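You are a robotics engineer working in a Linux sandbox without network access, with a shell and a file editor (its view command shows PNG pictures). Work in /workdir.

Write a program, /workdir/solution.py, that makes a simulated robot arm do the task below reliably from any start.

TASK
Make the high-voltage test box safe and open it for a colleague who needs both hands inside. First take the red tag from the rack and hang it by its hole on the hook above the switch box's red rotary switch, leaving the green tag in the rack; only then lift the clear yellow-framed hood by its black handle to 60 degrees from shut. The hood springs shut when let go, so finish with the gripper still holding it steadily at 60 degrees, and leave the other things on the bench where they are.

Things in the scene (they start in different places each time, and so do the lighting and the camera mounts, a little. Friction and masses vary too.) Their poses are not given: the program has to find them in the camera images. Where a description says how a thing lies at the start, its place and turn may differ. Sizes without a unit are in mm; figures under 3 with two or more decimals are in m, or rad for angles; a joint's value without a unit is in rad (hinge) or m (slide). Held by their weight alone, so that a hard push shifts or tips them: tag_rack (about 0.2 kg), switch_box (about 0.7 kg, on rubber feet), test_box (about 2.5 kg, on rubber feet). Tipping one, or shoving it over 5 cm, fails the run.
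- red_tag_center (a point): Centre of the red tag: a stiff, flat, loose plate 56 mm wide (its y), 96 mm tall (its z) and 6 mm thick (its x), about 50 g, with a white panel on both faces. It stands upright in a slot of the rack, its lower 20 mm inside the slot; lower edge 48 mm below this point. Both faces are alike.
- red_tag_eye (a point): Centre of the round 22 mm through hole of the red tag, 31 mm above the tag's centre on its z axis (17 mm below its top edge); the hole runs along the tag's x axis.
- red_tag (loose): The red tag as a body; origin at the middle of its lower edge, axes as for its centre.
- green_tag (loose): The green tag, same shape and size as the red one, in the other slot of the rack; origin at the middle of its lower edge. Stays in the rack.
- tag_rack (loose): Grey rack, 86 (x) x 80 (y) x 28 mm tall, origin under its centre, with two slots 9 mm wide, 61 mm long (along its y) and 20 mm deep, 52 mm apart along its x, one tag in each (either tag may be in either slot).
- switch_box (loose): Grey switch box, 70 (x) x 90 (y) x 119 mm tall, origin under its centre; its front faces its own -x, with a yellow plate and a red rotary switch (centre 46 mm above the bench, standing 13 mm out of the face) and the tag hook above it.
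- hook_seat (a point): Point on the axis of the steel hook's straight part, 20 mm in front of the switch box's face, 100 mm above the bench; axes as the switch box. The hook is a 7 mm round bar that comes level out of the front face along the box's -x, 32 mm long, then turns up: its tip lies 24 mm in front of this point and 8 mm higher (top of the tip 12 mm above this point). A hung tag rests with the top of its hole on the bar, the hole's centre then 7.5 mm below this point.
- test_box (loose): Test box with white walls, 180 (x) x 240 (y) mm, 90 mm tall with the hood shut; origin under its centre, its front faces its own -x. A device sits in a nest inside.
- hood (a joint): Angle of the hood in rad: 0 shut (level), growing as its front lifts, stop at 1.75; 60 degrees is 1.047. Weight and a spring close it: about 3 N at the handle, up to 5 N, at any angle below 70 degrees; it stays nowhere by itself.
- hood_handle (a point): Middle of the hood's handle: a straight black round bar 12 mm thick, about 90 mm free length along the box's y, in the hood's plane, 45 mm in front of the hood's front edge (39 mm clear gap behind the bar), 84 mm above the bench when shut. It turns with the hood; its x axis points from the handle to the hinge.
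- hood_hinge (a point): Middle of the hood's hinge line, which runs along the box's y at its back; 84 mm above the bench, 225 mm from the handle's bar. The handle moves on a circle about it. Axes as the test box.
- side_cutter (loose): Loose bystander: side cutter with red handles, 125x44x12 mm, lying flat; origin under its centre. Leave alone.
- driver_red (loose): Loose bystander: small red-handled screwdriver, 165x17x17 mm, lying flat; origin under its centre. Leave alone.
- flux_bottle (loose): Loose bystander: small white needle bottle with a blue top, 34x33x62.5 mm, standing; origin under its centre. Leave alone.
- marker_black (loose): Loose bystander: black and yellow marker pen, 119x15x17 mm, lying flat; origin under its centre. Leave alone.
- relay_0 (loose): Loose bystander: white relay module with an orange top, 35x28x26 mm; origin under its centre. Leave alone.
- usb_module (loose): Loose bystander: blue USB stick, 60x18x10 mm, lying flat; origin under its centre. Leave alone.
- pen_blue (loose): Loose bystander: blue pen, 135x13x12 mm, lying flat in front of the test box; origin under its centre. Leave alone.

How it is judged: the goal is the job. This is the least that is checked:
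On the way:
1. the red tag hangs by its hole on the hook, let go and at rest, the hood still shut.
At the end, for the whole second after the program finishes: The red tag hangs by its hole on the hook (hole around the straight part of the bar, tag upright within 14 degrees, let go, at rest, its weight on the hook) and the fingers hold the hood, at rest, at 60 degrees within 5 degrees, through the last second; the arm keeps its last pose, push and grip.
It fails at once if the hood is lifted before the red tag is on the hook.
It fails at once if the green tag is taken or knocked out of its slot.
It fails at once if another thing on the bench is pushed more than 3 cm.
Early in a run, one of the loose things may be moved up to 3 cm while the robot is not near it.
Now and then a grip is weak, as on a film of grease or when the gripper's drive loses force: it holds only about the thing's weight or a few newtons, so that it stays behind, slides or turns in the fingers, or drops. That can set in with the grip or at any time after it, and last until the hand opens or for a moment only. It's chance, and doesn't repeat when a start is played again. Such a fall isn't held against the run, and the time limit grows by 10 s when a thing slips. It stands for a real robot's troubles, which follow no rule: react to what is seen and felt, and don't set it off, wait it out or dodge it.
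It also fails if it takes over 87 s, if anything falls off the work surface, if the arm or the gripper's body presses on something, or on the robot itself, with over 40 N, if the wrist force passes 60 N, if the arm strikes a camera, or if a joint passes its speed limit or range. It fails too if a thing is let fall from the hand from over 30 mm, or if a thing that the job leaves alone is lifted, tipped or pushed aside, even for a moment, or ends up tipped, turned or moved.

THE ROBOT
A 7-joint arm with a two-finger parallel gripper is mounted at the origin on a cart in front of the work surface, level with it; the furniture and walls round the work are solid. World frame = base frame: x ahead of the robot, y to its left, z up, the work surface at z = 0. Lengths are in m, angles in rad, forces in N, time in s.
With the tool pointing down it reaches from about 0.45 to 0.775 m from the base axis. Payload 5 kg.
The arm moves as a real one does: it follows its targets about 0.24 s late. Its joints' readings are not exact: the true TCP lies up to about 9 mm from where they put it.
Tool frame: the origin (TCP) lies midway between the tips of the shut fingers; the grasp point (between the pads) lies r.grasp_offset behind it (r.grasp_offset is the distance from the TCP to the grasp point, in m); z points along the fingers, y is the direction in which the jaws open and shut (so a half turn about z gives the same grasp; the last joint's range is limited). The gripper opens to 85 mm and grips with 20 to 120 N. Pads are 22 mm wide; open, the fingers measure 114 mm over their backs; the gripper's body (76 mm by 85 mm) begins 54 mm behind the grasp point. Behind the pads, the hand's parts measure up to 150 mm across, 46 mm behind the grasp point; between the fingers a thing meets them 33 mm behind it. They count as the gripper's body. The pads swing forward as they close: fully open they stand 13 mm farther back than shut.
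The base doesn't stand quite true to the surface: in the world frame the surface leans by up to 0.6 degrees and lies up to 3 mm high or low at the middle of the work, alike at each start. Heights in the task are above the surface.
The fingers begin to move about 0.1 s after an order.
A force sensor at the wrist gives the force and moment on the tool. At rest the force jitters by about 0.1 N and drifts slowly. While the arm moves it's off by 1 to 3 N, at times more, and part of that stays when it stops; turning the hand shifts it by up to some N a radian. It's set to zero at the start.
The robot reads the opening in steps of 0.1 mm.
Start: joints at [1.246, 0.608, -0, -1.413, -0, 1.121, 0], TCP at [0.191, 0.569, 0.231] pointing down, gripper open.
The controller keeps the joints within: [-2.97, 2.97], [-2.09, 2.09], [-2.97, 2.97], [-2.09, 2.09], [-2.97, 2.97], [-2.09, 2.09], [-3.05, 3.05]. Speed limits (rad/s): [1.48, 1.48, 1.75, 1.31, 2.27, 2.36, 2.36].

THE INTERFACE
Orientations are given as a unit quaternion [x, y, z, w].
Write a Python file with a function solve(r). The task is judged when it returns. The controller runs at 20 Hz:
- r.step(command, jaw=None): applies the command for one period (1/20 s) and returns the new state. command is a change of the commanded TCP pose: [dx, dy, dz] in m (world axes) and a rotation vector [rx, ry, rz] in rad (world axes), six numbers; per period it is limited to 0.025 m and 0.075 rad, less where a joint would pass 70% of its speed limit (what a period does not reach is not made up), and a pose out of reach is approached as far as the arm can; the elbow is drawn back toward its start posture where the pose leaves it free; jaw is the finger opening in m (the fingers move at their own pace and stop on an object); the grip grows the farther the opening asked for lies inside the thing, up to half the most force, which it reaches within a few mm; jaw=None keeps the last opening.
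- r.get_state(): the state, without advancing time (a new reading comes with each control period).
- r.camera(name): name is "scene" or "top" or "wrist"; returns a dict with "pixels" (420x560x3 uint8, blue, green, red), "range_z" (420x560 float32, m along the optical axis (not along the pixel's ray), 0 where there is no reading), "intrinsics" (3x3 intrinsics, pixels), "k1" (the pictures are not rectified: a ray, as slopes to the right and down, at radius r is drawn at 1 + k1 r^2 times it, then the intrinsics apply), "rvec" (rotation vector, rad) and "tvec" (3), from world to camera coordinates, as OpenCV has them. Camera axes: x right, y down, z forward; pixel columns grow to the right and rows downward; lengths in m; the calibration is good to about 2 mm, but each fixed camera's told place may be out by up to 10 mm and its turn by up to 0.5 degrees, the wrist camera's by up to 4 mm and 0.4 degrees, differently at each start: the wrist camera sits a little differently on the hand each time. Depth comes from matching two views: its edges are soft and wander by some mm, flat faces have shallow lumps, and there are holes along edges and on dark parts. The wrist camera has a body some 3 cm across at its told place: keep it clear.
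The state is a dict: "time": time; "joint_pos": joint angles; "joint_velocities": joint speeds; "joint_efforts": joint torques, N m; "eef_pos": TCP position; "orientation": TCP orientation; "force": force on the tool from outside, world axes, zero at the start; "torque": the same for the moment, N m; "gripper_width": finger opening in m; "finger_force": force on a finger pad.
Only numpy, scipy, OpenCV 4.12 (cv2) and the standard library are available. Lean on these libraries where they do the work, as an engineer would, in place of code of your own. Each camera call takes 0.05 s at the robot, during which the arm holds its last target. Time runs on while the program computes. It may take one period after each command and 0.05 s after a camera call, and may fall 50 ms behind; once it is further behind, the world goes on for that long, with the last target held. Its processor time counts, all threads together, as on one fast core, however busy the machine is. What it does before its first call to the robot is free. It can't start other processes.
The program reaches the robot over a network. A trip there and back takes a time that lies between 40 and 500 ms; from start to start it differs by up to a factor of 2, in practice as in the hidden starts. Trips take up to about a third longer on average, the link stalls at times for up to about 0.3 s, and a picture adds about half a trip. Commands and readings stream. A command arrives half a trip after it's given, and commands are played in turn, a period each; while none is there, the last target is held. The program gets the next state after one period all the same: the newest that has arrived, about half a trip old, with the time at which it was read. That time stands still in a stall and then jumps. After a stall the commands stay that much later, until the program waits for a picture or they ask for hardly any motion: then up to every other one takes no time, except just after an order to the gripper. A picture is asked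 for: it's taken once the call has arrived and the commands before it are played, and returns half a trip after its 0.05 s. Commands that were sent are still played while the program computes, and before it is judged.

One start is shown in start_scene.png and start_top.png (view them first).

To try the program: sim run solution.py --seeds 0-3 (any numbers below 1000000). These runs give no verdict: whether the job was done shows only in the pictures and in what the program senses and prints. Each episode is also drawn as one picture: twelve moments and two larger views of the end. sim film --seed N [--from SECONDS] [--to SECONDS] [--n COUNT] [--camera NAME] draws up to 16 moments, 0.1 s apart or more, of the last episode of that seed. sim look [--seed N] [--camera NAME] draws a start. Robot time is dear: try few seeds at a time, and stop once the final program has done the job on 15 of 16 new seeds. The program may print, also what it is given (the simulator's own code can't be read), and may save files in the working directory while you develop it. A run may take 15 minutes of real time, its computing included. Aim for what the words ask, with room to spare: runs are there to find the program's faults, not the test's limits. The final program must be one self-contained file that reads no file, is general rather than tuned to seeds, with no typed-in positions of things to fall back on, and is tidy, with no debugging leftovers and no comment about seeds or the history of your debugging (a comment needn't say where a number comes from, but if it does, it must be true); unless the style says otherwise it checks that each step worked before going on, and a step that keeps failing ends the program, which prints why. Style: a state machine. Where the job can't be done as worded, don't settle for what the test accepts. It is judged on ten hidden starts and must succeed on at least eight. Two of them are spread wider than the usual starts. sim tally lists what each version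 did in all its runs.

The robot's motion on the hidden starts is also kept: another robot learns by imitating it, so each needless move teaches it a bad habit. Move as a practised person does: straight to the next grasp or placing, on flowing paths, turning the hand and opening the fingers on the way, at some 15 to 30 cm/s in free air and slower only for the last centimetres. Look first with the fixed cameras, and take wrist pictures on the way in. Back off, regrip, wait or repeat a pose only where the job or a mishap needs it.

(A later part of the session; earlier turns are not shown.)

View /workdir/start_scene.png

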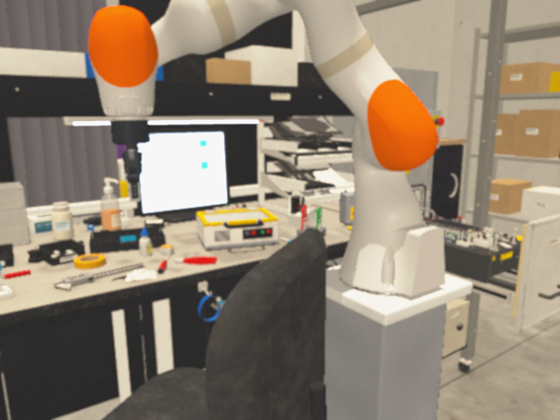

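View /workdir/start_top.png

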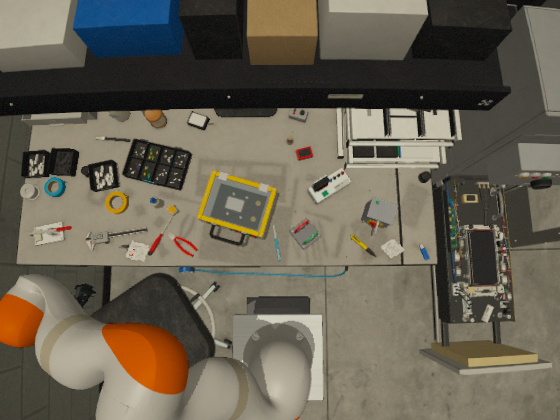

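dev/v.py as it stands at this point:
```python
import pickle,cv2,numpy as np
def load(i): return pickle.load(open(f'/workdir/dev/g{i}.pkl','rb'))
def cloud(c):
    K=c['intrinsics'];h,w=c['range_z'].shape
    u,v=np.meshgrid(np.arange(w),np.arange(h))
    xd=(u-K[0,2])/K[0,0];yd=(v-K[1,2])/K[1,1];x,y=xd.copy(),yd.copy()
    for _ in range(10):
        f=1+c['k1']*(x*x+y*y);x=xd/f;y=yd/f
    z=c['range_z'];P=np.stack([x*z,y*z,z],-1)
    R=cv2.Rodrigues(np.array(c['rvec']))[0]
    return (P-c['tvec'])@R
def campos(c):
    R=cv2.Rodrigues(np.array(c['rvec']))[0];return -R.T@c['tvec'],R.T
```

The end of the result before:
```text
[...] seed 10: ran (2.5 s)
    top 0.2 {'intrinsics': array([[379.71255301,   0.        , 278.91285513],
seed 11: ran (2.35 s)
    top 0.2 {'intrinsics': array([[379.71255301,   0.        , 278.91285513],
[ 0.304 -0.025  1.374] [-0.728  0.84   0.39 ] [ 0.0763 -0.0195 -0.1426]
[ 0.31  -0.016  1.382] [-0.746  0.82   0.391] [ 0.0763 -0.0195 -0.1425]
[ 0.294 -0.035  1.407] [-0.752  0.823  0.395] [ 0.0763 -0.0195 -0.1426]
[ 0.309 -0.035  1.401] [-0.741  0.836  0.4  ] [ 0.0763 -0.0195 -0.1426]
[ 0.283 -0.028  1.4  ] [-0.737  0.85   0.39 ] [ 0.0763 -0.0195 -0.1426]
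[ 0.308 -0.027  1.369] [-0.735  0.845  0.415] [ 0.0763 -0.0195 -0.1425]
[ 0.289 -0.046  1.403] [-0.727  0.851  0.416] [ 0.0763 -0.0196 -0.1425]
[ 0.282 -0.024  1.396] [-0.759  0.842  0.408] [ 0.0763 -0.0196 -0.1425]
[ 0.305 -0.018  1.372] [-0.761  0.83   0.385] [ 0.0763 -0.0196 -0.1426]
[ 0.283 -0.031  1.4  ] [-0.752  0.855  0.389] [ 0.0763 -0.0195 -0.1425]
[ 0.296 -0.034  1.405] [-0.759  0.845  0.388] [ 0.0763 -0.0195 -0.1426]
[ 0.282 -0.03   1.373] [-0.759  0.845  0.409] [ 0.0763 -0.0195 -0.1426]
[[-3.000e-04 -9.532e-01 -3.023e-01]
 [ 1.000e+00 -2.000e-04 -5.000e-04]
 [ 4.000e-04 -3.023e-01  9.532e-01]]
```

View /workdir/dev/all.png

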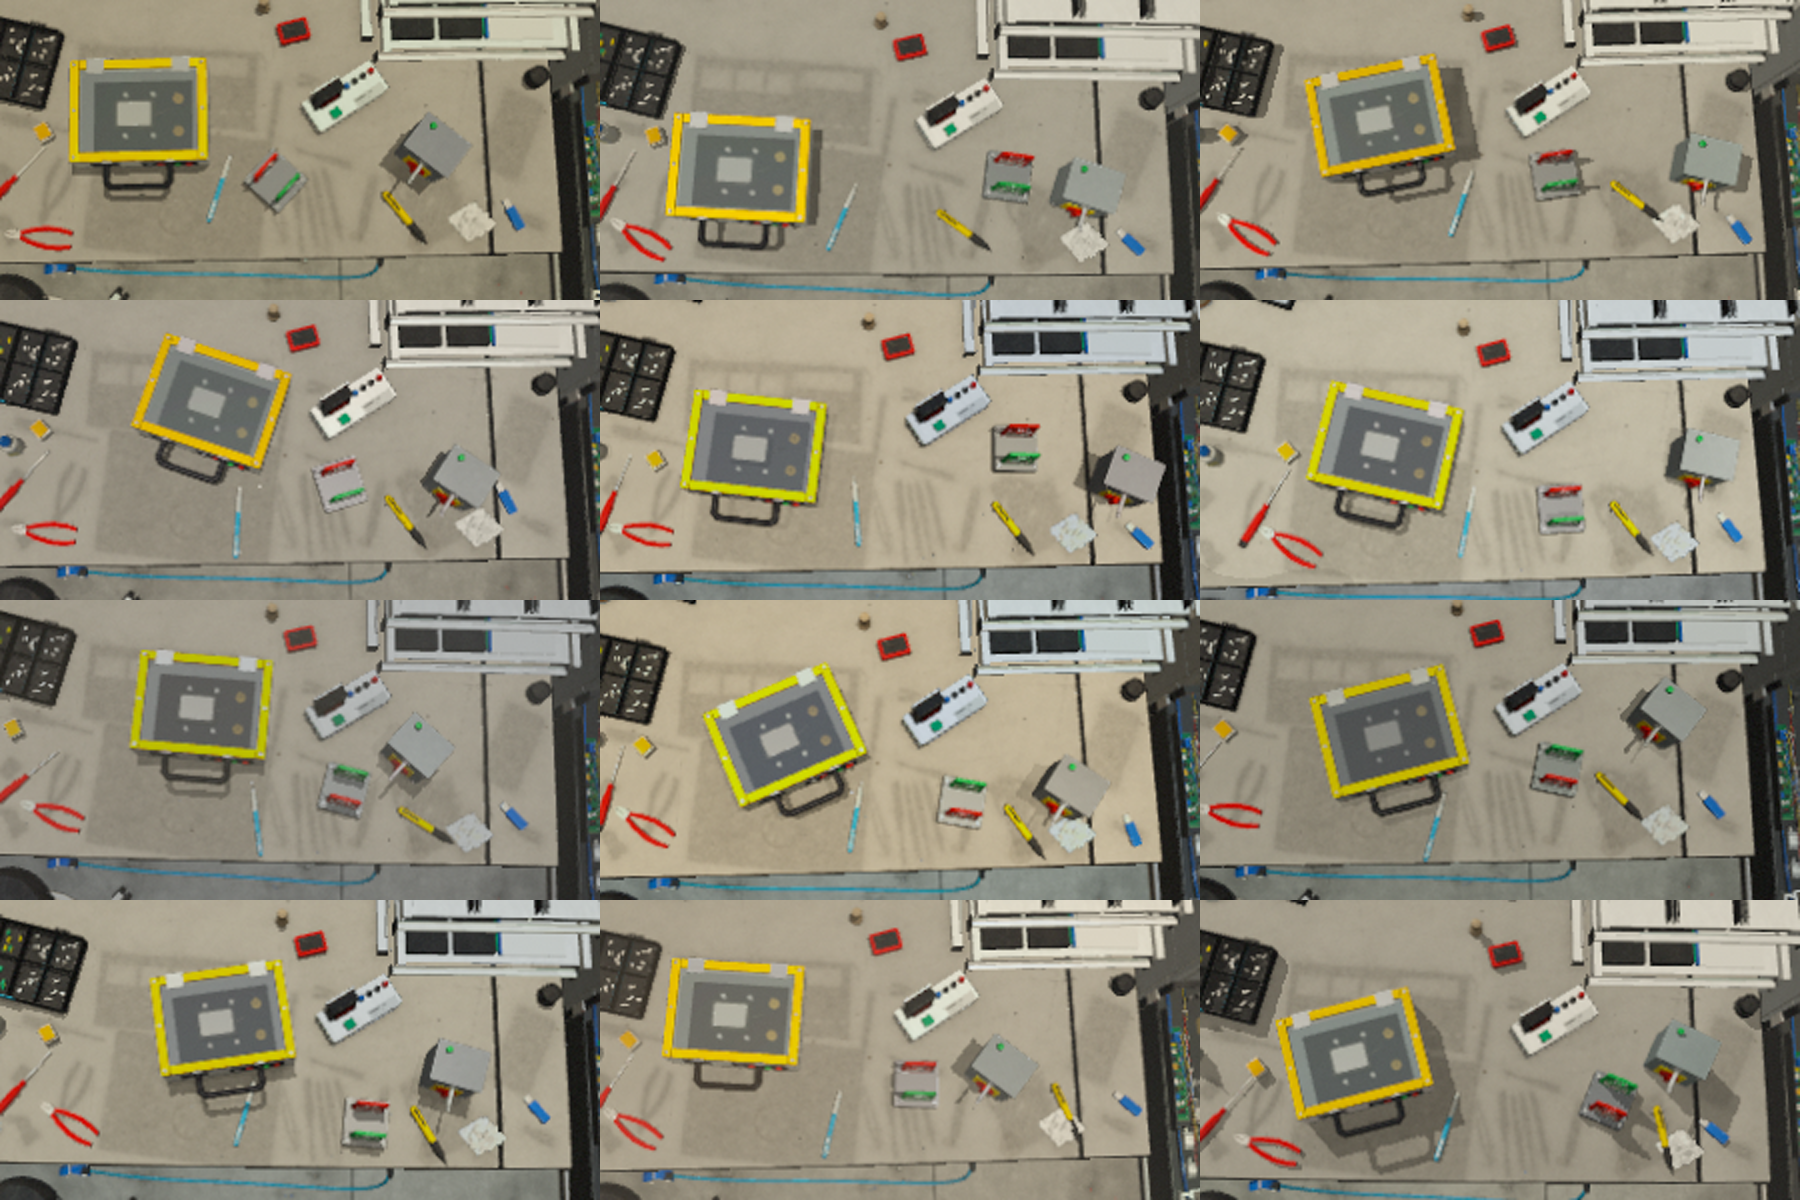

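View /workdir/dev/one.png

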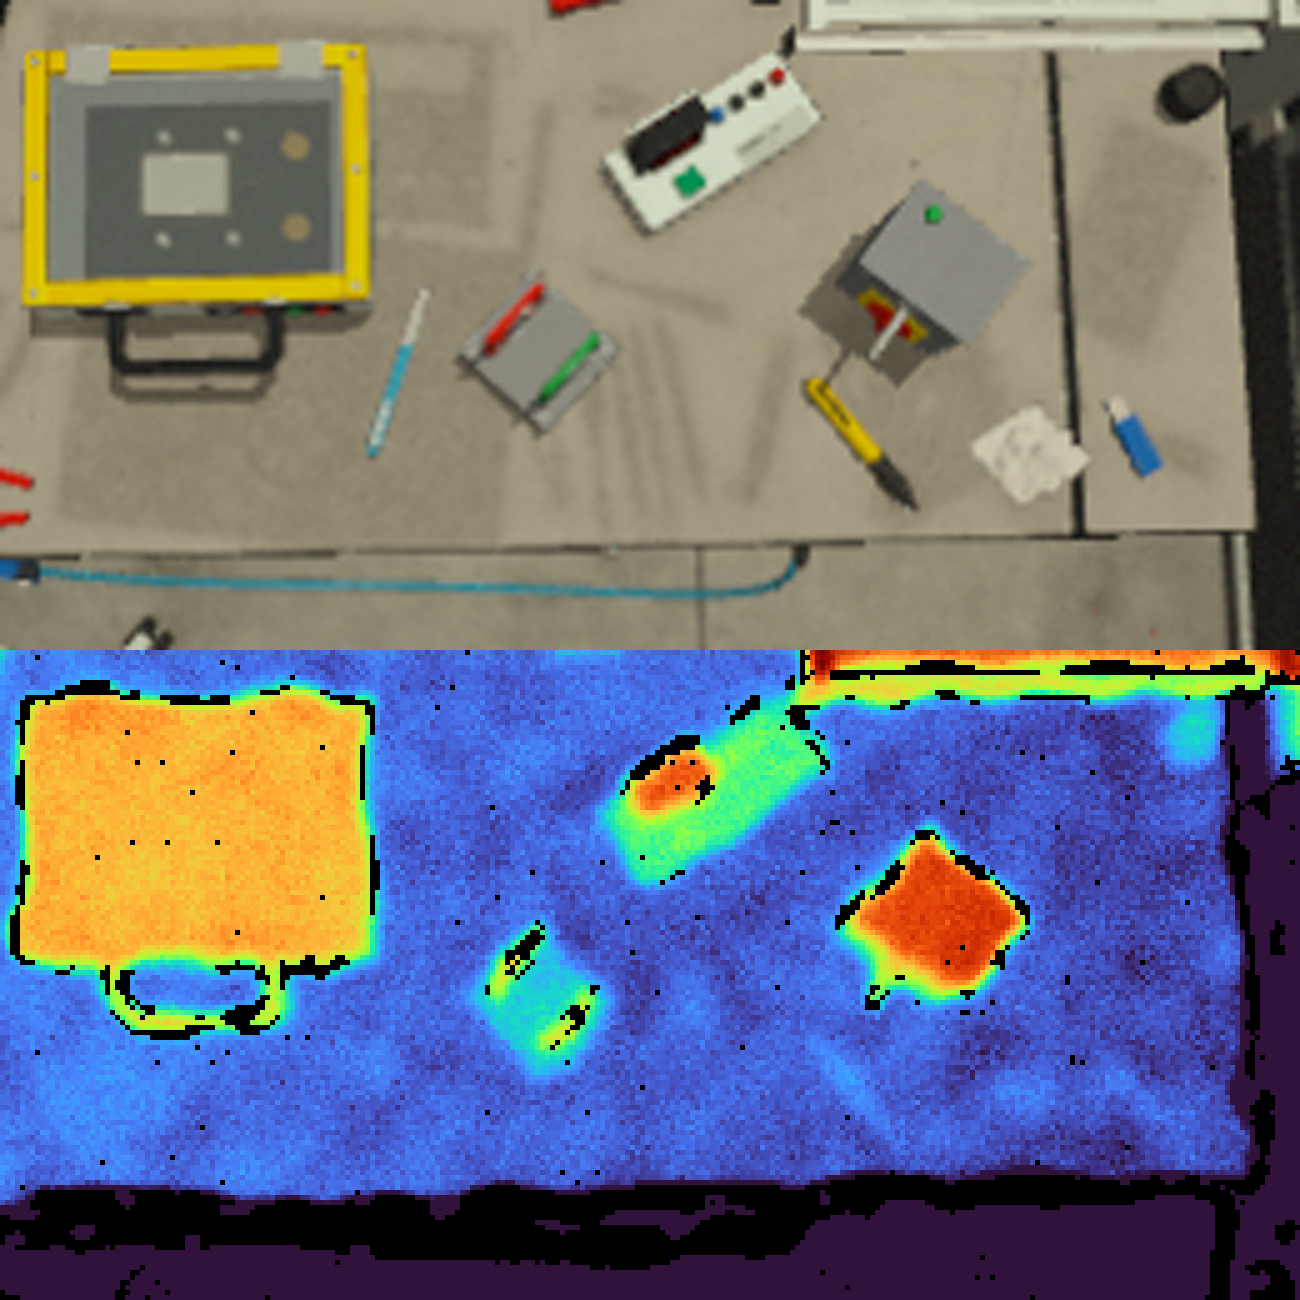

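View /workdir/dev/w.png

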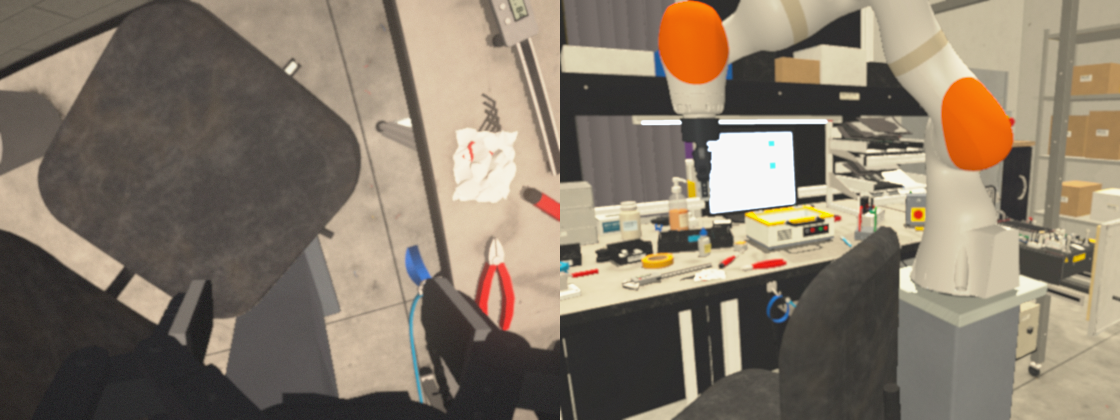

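```bash
cd /workdir/dev; cat > b.py <<'E'
from v import *
S=700
def px(x,y): return ((0.9-y)*S).astype(int),((1.3-x)*S).astype(int)
H=np.full((int(1.3*S),int(1.9*S)),-1.);C=np.zeros(H.shape+(3,),'u1')
d=load(0)
for n in ['top','scene']:
    c=d[n];W=cloud(c)[c['range_z']>0];col=c['pixels'][c['range_z']>0]
    m=(W[:,2]>-.05)&(W[:,2]<.9);W=W[m];col=col[m];o=np.argsort(W[:,2]);W=W[o];col=col[o]
    u,v=px(W[:,0],W[:,1])
    for a,b,z in zip(u,v,W[:,2]):
        if 0<=a<H.shape[1]-3 and 0<=b<H.shape[0]-3: H[b:b+3,a:a+3]=np.maximum(H[b:b+3,a:a+3],z)
im=cv2.applyColorMap(np.clip(H/.7*255,0,255).astype('u1'),cv2.COLORMAP_TURBO);im[H<-.5]=0
for x in np.arange(0,1.3,.1):
    v=int((1.3-x)*S);cv2.line(im,(0,v),(2000,v),(128,128,128));cv2.putText(im,f'{x:.1f}',(0,v),0,.5,(255,255,255))
for y in np.arange(-1,.9,.1):
    u=int((.9-y)*S);cv2.line(im,(u,0),(u,2000),(128,128,128));cv2.putText(im,f'{y:.1f}',(u,15),0,.5,(255,255,255))
cv2.imwrite('h.png',im)
c=d['scene'];W=cloud(c)[c['range_z']>0];col=c['pixels'][c['range_z']>0]
c=d['top'];W=np.vstack([W,cloud(c)[c['range_z']>0]]);col=np.vstack([col,c['pixels'][c['range_z']>0]])
m=(abs(W[:,1])<.55);im=np.full((900,1300,3),(80,40,0),'u1')
for p,k in zip(W[m],col[m]): cv2.circle(im,(int(p[0]*1000),int(850-p[2]*1000)),1,tuple(map(int,k)),-1)
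for x in range(0,1300,100): cv2.line(im,(x,0),(x,900),(0,128,0));cv2.line(im,(0,850-x),(1300,850-x),(0,128,0))
cv2.imwrite('side.png',im)
E
python3 b.py
```

View /workdir/dev/h.png

View /workdir/dev/side.png

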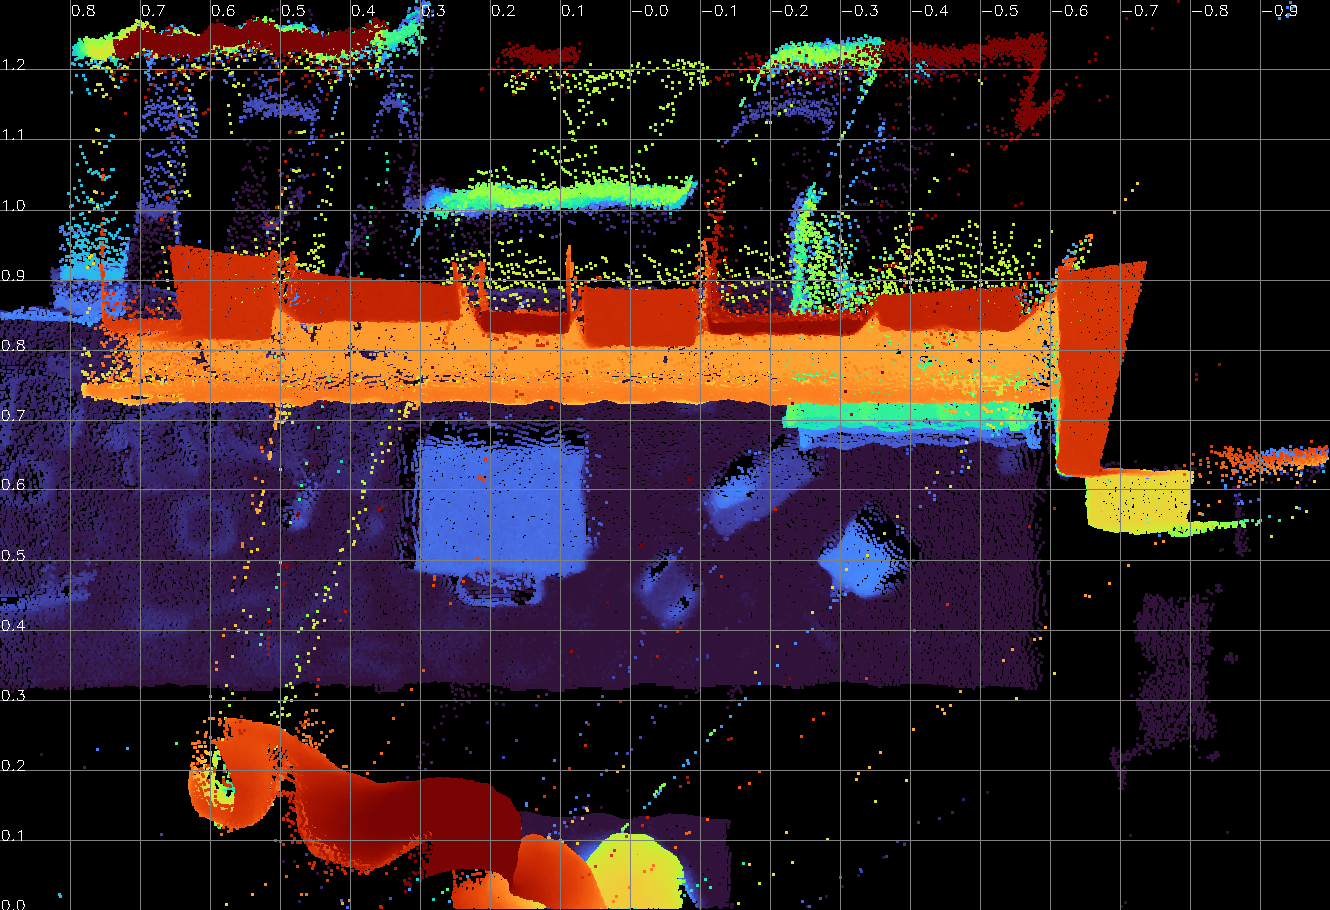

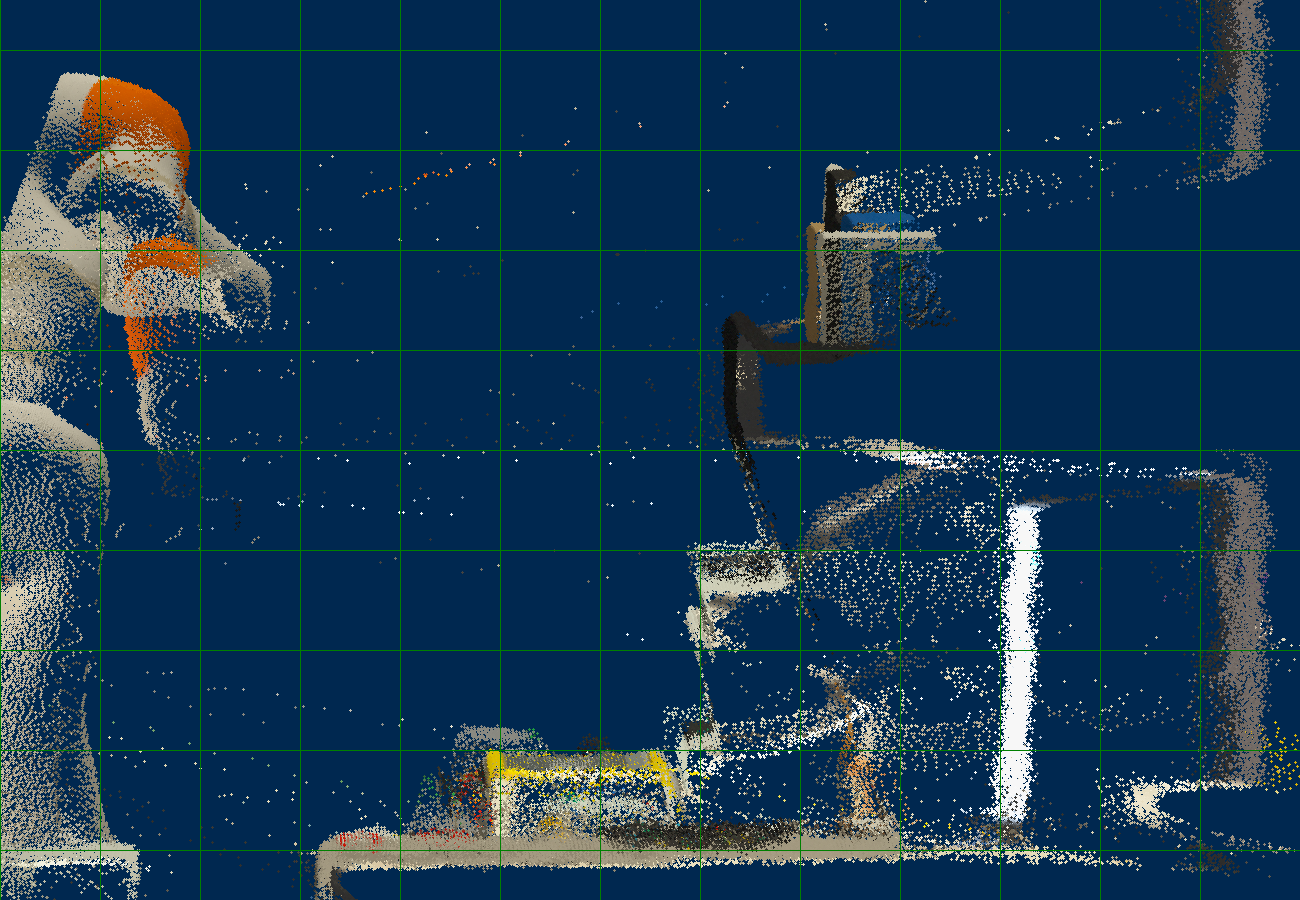

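```bash
cd /workdir/dev; cat > c.py <<'E'
from v import *
def plane(W,ok):
    P=W[ok&(abs(W[...,2])<.04)&(W[...,0]>.35)&(W[...,0]<.7)&(abs(W[...,1])<.55)][::5]
    A=np.c_[P[:,:2],np.ones(len(P))];k=np.ones(len(P),bool)
    for t in(.015,.008,.005,.005):
        co=np.linalg.lstsq(A[k],P[k,2],rcond=None)[0];k=abs(A@co-P[:,2])<t
    return co
def coarse(c):
    W=cloud(c);ok=c['range_z']>0;co=plane(W,ok)
    h=W[...,2]-W[...,:2]@co[:2]-co[2]
    rr=np.hypot(W[...,0],W[...,1]);reg=ok&(W[...,0]>.25)&(rr<.85)
    out={}
    for name,z,size in(('hood',.09,(.18,.24)),('sw',.119,(.07,.09))):
        m=(reg&(abs(h-z)<.014)).astype('u1');m=cv2.morphologyEx(m,cv2.MORPH_OPEN,np.ones((3,3)))
        n,l,st,_=cv2.connectedComponentsWithStats(m)
        for i in range(1,n):
            if st[i,4]<100:continue
            (x,y),(a,b),an=cv2.minAreaRect(W[l==i][:,:2].astype('f4'))
            if a>b:a,b,an=b,a,an+90
            an=(an+90)%180-90
            if abs(a-size[0])<.03 and abs(b-size[1])<.03:out[name]=(x,y,an);print(name,np.round([x,y,np.hypot(x,y),an,an-np.degrees(np.arctan2(y,x)),a,b],3),end=' ')
    hsv=cv2.cvtColor(c['pixels'],cv2.COLOR_BGR2HSV)
    print(co.round(4))
    return out
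if __name__=='__main__':
    np.set_printoptions(suppress=True,linewidth=200)
    for i in range(12): coarse(load(i)['top'])
    ims=[]
    for i in range(12):
        ims.append(cv2.resize(load(i)['top']['pixels'][180:260,280:410],None,fx=4.5,fy=4.5,interpolation=cv2.INTER_NEAREST))
    cv2.imwrite('all.png',np.vstack([np.hstack(ims[i:i+3]) for i in range(0,12,3)]))
E
python3 c.py
```

View /workdir/dev/all.png

```text
hood [  0.574   0.187   0.604  -1.136 -19.144   0.189   0.237] sw [  0.497  -0.326   0.595 -36.429  -3.146   0.071   0.084] [ 0.0024  0.0143 -0.001 ]
hood [  0.509   0.195   0.545  -3.705 -24.633   0.179   0.238] sw [  0.471  -0.411   0.625 -16.492  24.601   0.068   0.089] [0.0003 0.008  0.0024]
hood [ 0.592  0.119  0.604 10.743 -0.608  0.192  0.236] sw [  0.486  -0.464   0.672 -11.707  31.931   0.063   0.082] [ 0.0118  0.009  -0.0056]
hood [  0.609   0.055   0.611 -21.185 -26.34    0.177   0.228] sw [  0.46   -0.381   0.597 -30.782   8.854   0.071   0.09 ] [0.0064 0.0005 0.0065]
hood [  0.54    0.161   0.564  -7.318 -23.911   0.184   0.234] sw [  0.472  -0.506   0.692 -24.179  22.848   0.07    0.084] [ 0.0055  0.0079 -0.0084]
hood [  0.553   0.095   0.561 -17.365 -27.068   0.182   0.236] sw [  0.509  -0.46    0.686 -11.219  30.852   0.064   0.093] [ 0.0021  0.0063 -0.0041]
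hood [  0.595   0.07    0.599  -4.942 -11.667   0.181   0.234] sw [  0.525  -0.316   0.612 -44.46  -13.429   0.077   0.086] [ 0.0153  0.003  -0.0087]
hood [ 0.565  0.094  0.573 21.313 11.884  0.192  0.234] sw [ 0.703 -0.327  0.776  4.55  29.486  0.043  0.108] sw [  0.449  -0.41    0.608 -38.498   3.915   0.078   0.092] [ 0.0046  0.006  -0.0082]
hood [ 0.549  0.077  0.555 13.712  5.764  0.185  0.234] sw [  0.579  -0.42    0.716 -41.13   -5.159   0.076   0.086] [ 0.0112  0.009  -0.0118]
hood [0.59  0.059 0.593 7.371 1.617 0.184 0.239] sw [  0.504  -0.353   0.616 -12.175  22.844   0.069   0.094] [ 0.0055  0.005  -0.0065]
hood [  0.591   0.179   0.618  -4.946 -21.753   0.181   0.233] sw [  0.482  -0.292   0.563 -35.843  -4.688   0.073   0.086] [0.0032 0.0165 0.0062]
hood [ 0.527  0.161  0.551 16.464 -0.511  0.185  0.234] sw [  0.535  -0.412   0.676 -32.665   4.938   0.075   0.082] [-0.0041  0.0062  0.0033]
```

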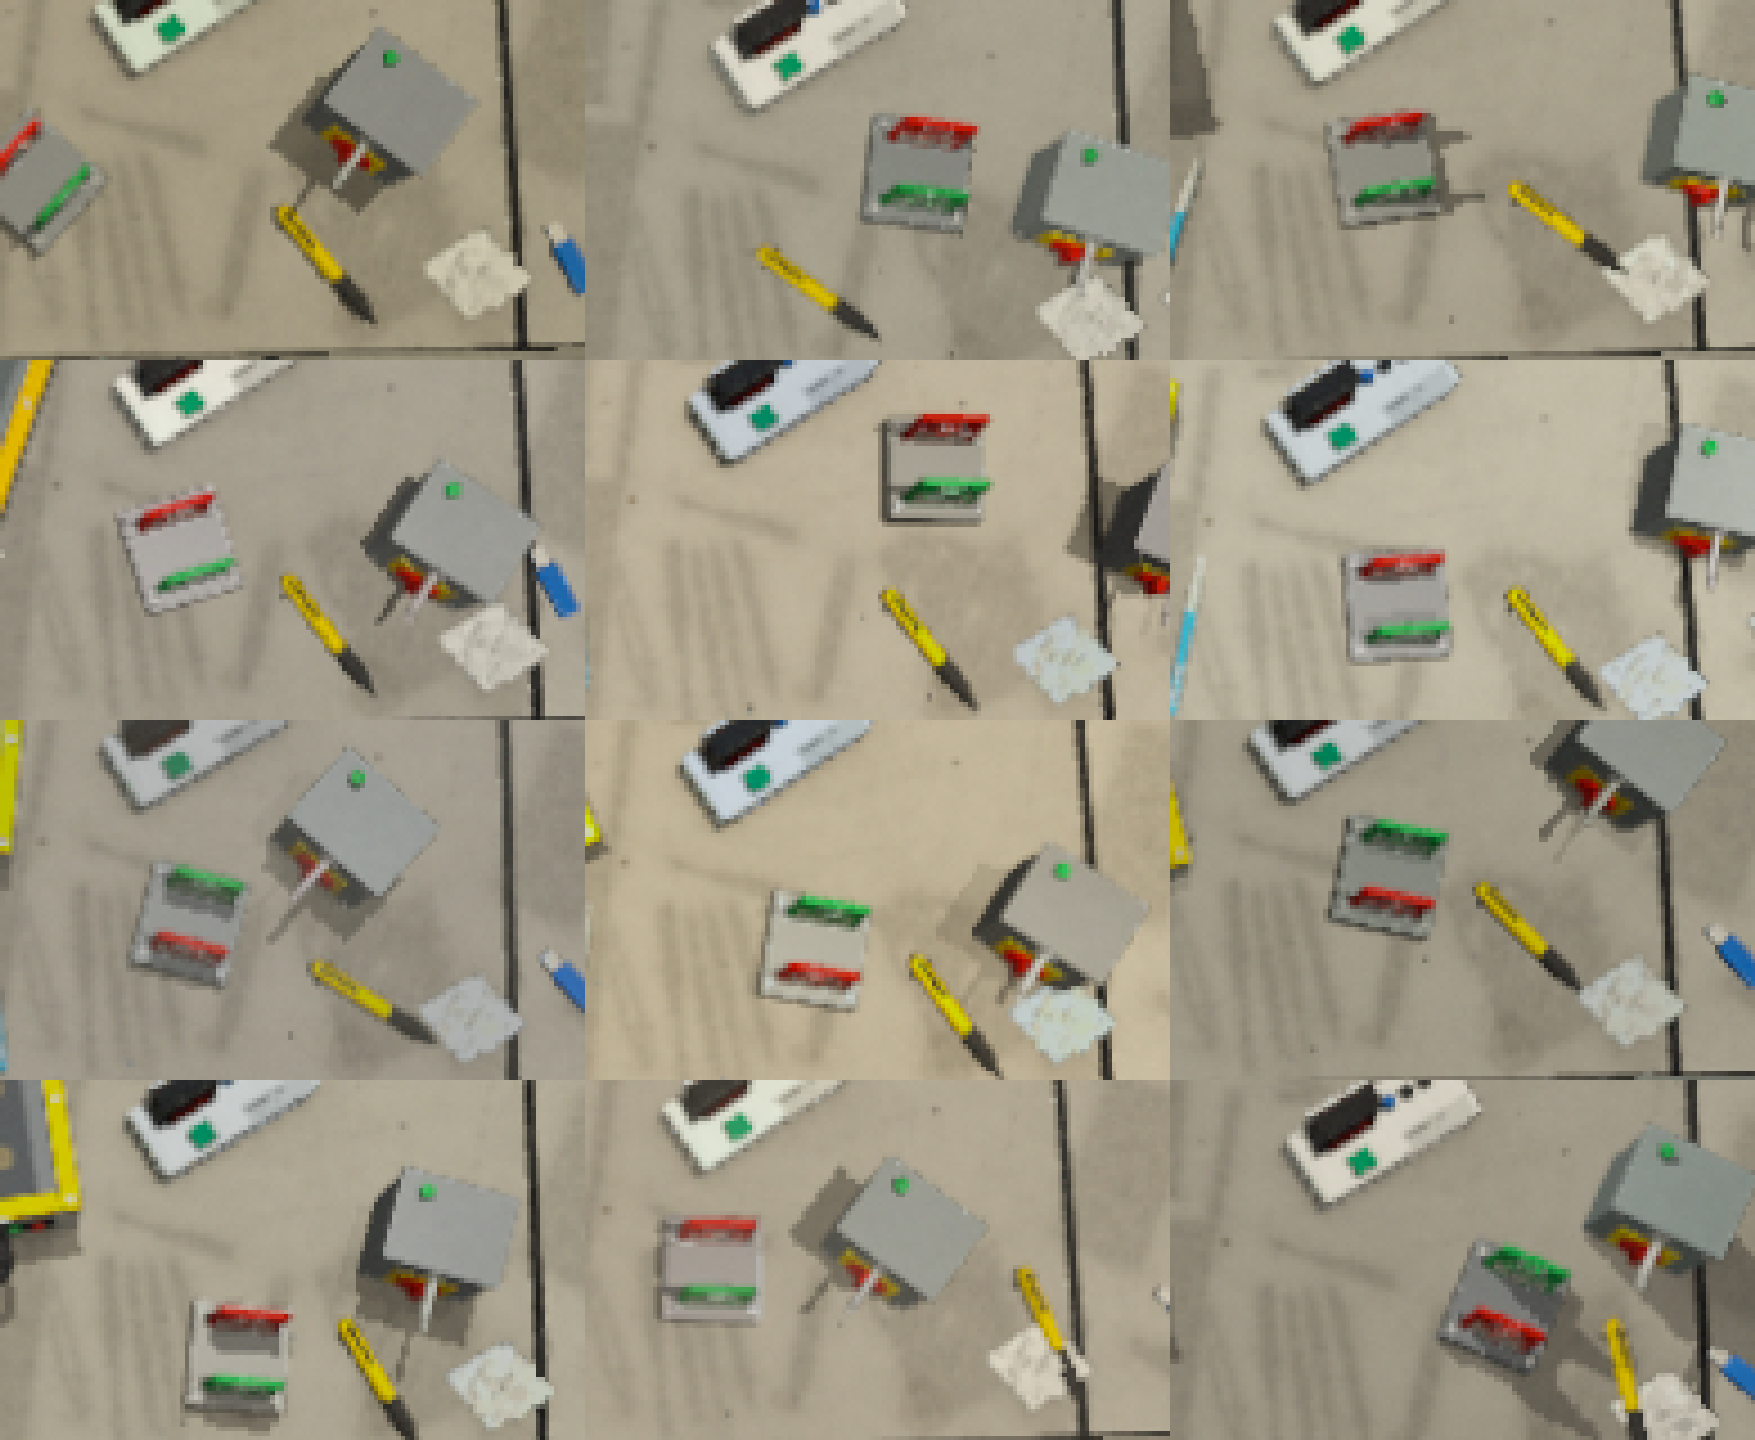

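```bash
cd /workdir/dev; cat > d.py <<'E'
from v import *
ims=[]
for i in range(6):
    c=load(i)['wrist']
    a=(255*(c['pixels'][250:420,100:560]/255)**.6).astype('u1')
    z=cv2.applyColorMap(np.clip((c['range_z'][250:420,100:560]-.06)/.14*255,0,255).astype('u1'),cv2.COLORMAP_TURBO);z[c['range_z'][250:420,100:560]==0]=0
    ims.append(np.hstack([a,z]))
    print(c['range_z'][c['range_z']>0].min())
cv2.imwrite('all.png',cv2.resize(np.vstack(ims),None,fx=1.6,fy=1.6))
E
python3 d.py
```

View /workdir/dev/all.png

```text
0.06762222
0.068022735
0.069102354
0.06562026
0.061304256
0.06288181
```

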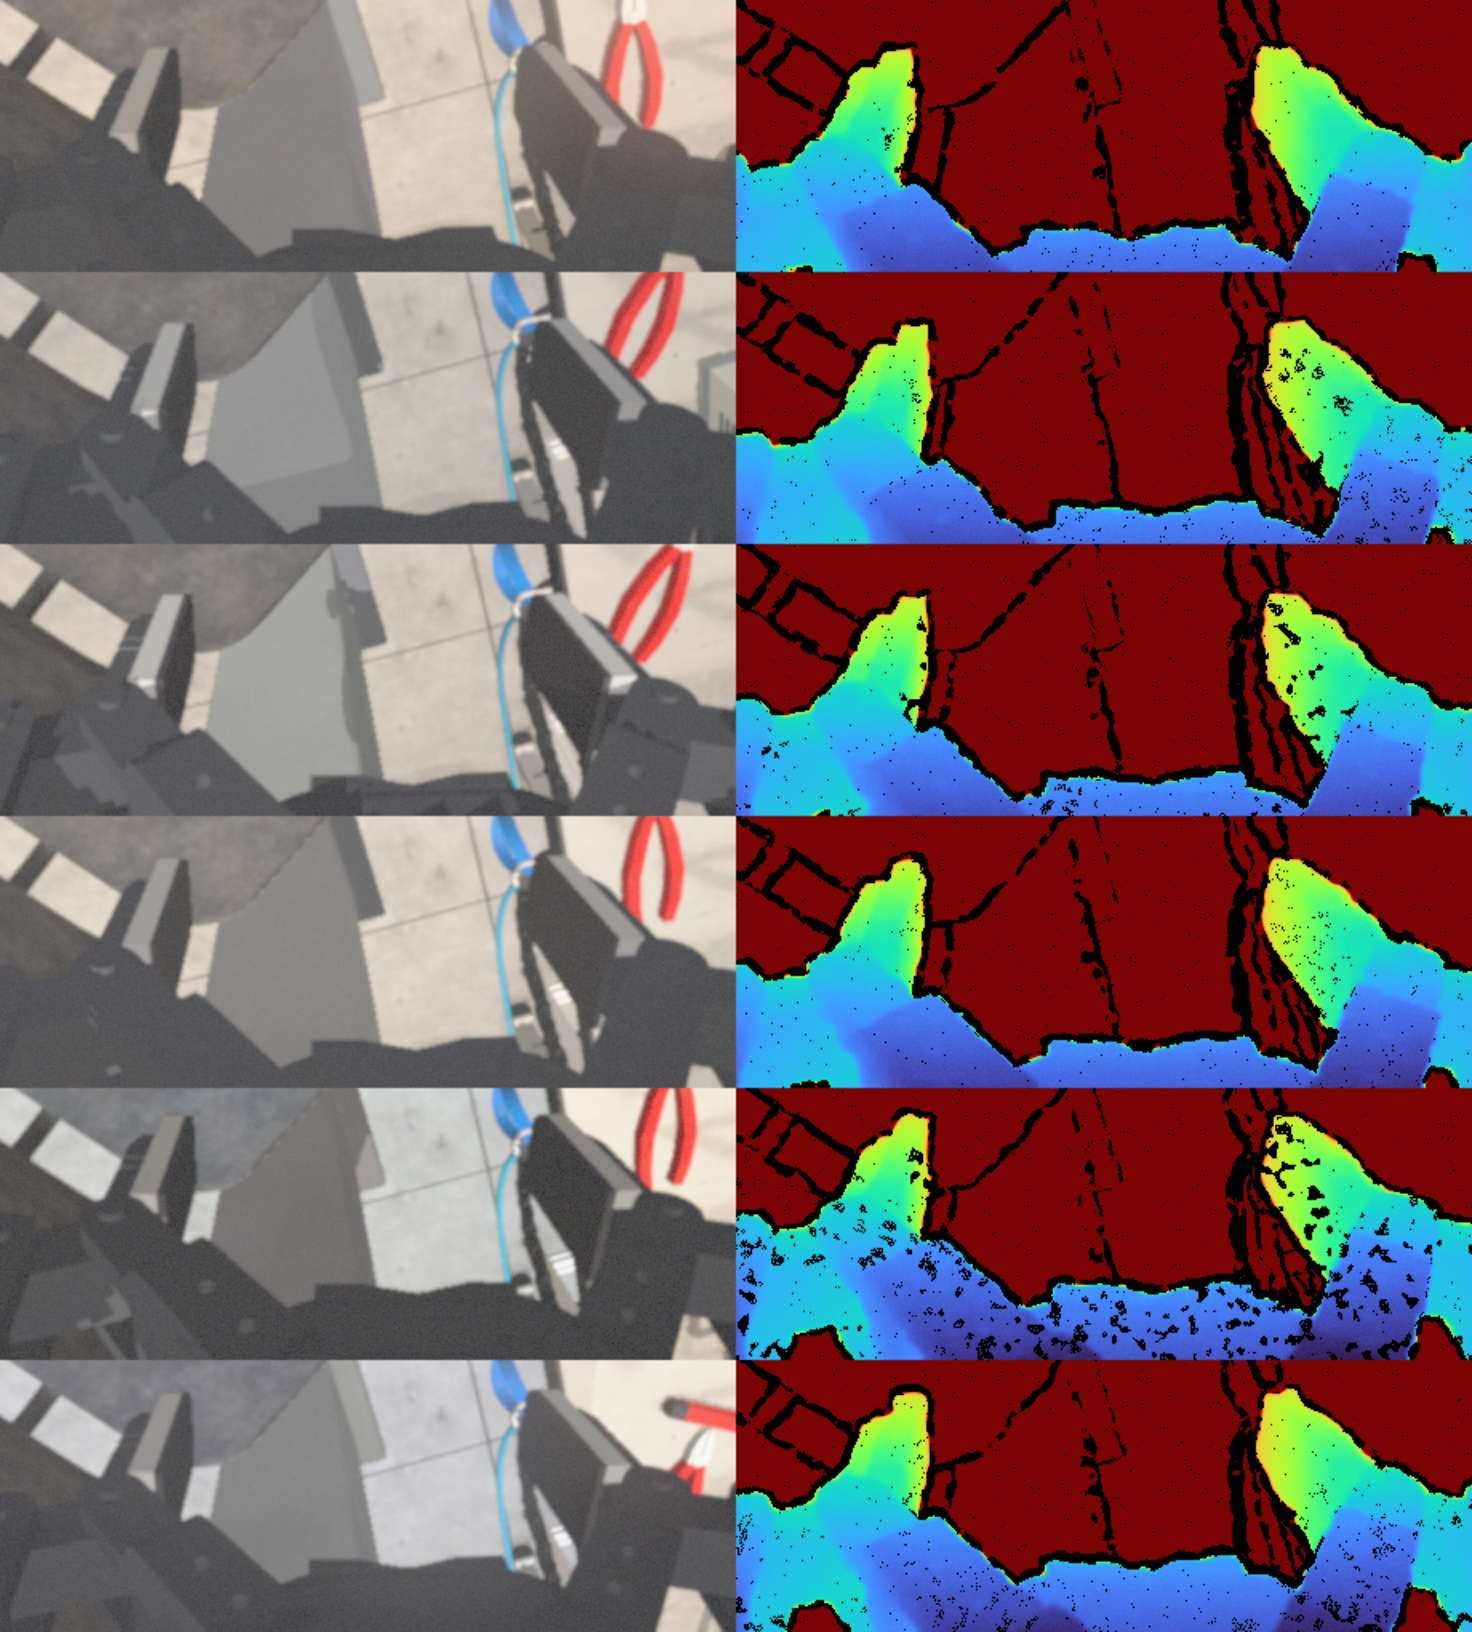

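```bash
cd /workdir/dev; cat > e.py <<'E'
from v import *
from scipy.spatial.transform import Rotation as Ro
rows=[]
for i in range(12):
    d=load(i);c=d['wrist'];Rt=Ro.from_quat(d['s']['orientation']).as_matrix()
    m=(c['range_z']>0)&(c['range_z']<.2)
    T=(cloud(c)[m]-d['s']['eef_pos'])@Rt*1000
    k=(T[:,2]>-45)&(T[:,2]<-20)
    o=[]
    for sg in(-1,1):
        Q=T[k&(T[:,1]*sg>30)]
        inner=Q[(Q[:,0]<np.percentile(Q[:,0],90)-5)&(Q[:,0]>np.percentile(Q[:,0],90)-17)&(Q[:,1]*sg<49)]
        y=np.median(inner[:,1]); side=Q[(sg*(Q[:,1]-y)>2)&(sg*(Q[:,1]-y)<6)]
        tip=T[(sg*(T[:,1]-y)>0)&(sg*(T[:,1]-y)<6)&(abs(T[:,0]-np.median(side[:,0]))<2)]
        o+=[y,np.median(side[:,0]),np.percentile(tip[:,2],99)]
    print(i,np.round(o,1),round(o[3]-o[0],1))
    if i<3:
        ims=[]
        for a,b in((1,2),(0,2),(1,0)):
            im=np.full((500,700,3),255,'u1')
            Q=T if b==2 else T[T[:,2]>-50]
            for p in Q: cv2.circle(im,(int(350+p[a]*4.5),int((470 if b==2 else 250)+p[b]*4.5)),0,(0,0,200) if p[1]>0 else (200,0,0))
            for t in range(-100,80,10):
                cv2.line(im,(int(350+t*4.5),0),(int(350+t*4.5),500),(0,0,0) if t==0 else(200,200,200));v=int((470 if b==2 else 250)+t*4.5);cv2.line(im,(0,v),(700,v),(0,0,0) if t==0 else(200,200,200))
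            ims.append(im)
        rows.append(np.hstack(ims))
cv2.imwrite('all.png',np.vstack(rows))
E
python3 e.py
```

View /workdir/dev/all.png

```text
0 [-45.7   8.6 -21.   39.5   8.7 -20.1] 85.2
1 [-41.7   7.5 -20.5  43.7   7.5 -20. ] 85.4
2 [-42.5   7.1 -20.1  42.4   6.8 -18.2] 84.9
3 [-43.   10.1 -21.1  42.7   9.9 -20.4] 85.8
4 [-42.4  12.4 -16.9  43.5  12.1 -16.6] 85.9
5 [-42.6  10.4 -15.8  42.2  10.9 -16.3] 84.8
6 [-42.1   9.4 -21.1  43.8   9.4 -21.2] 85.9
7 [-44.4   9.1 -21.3  40.6   9.  -20.1] 85.0
8 [-44.3   9.5 -20.7  41.2   9.9 -18.6] 85.5
9 [-41.6   9.7 -20.3  44.1   9.8 -19.3] 85.7
10 [-45.4   7.5 -18.1  39.5   7.5 -17.2] 85.0
11 [-42.    6.8 -18.8  43.1   6.4 -17.3] 85.2
```

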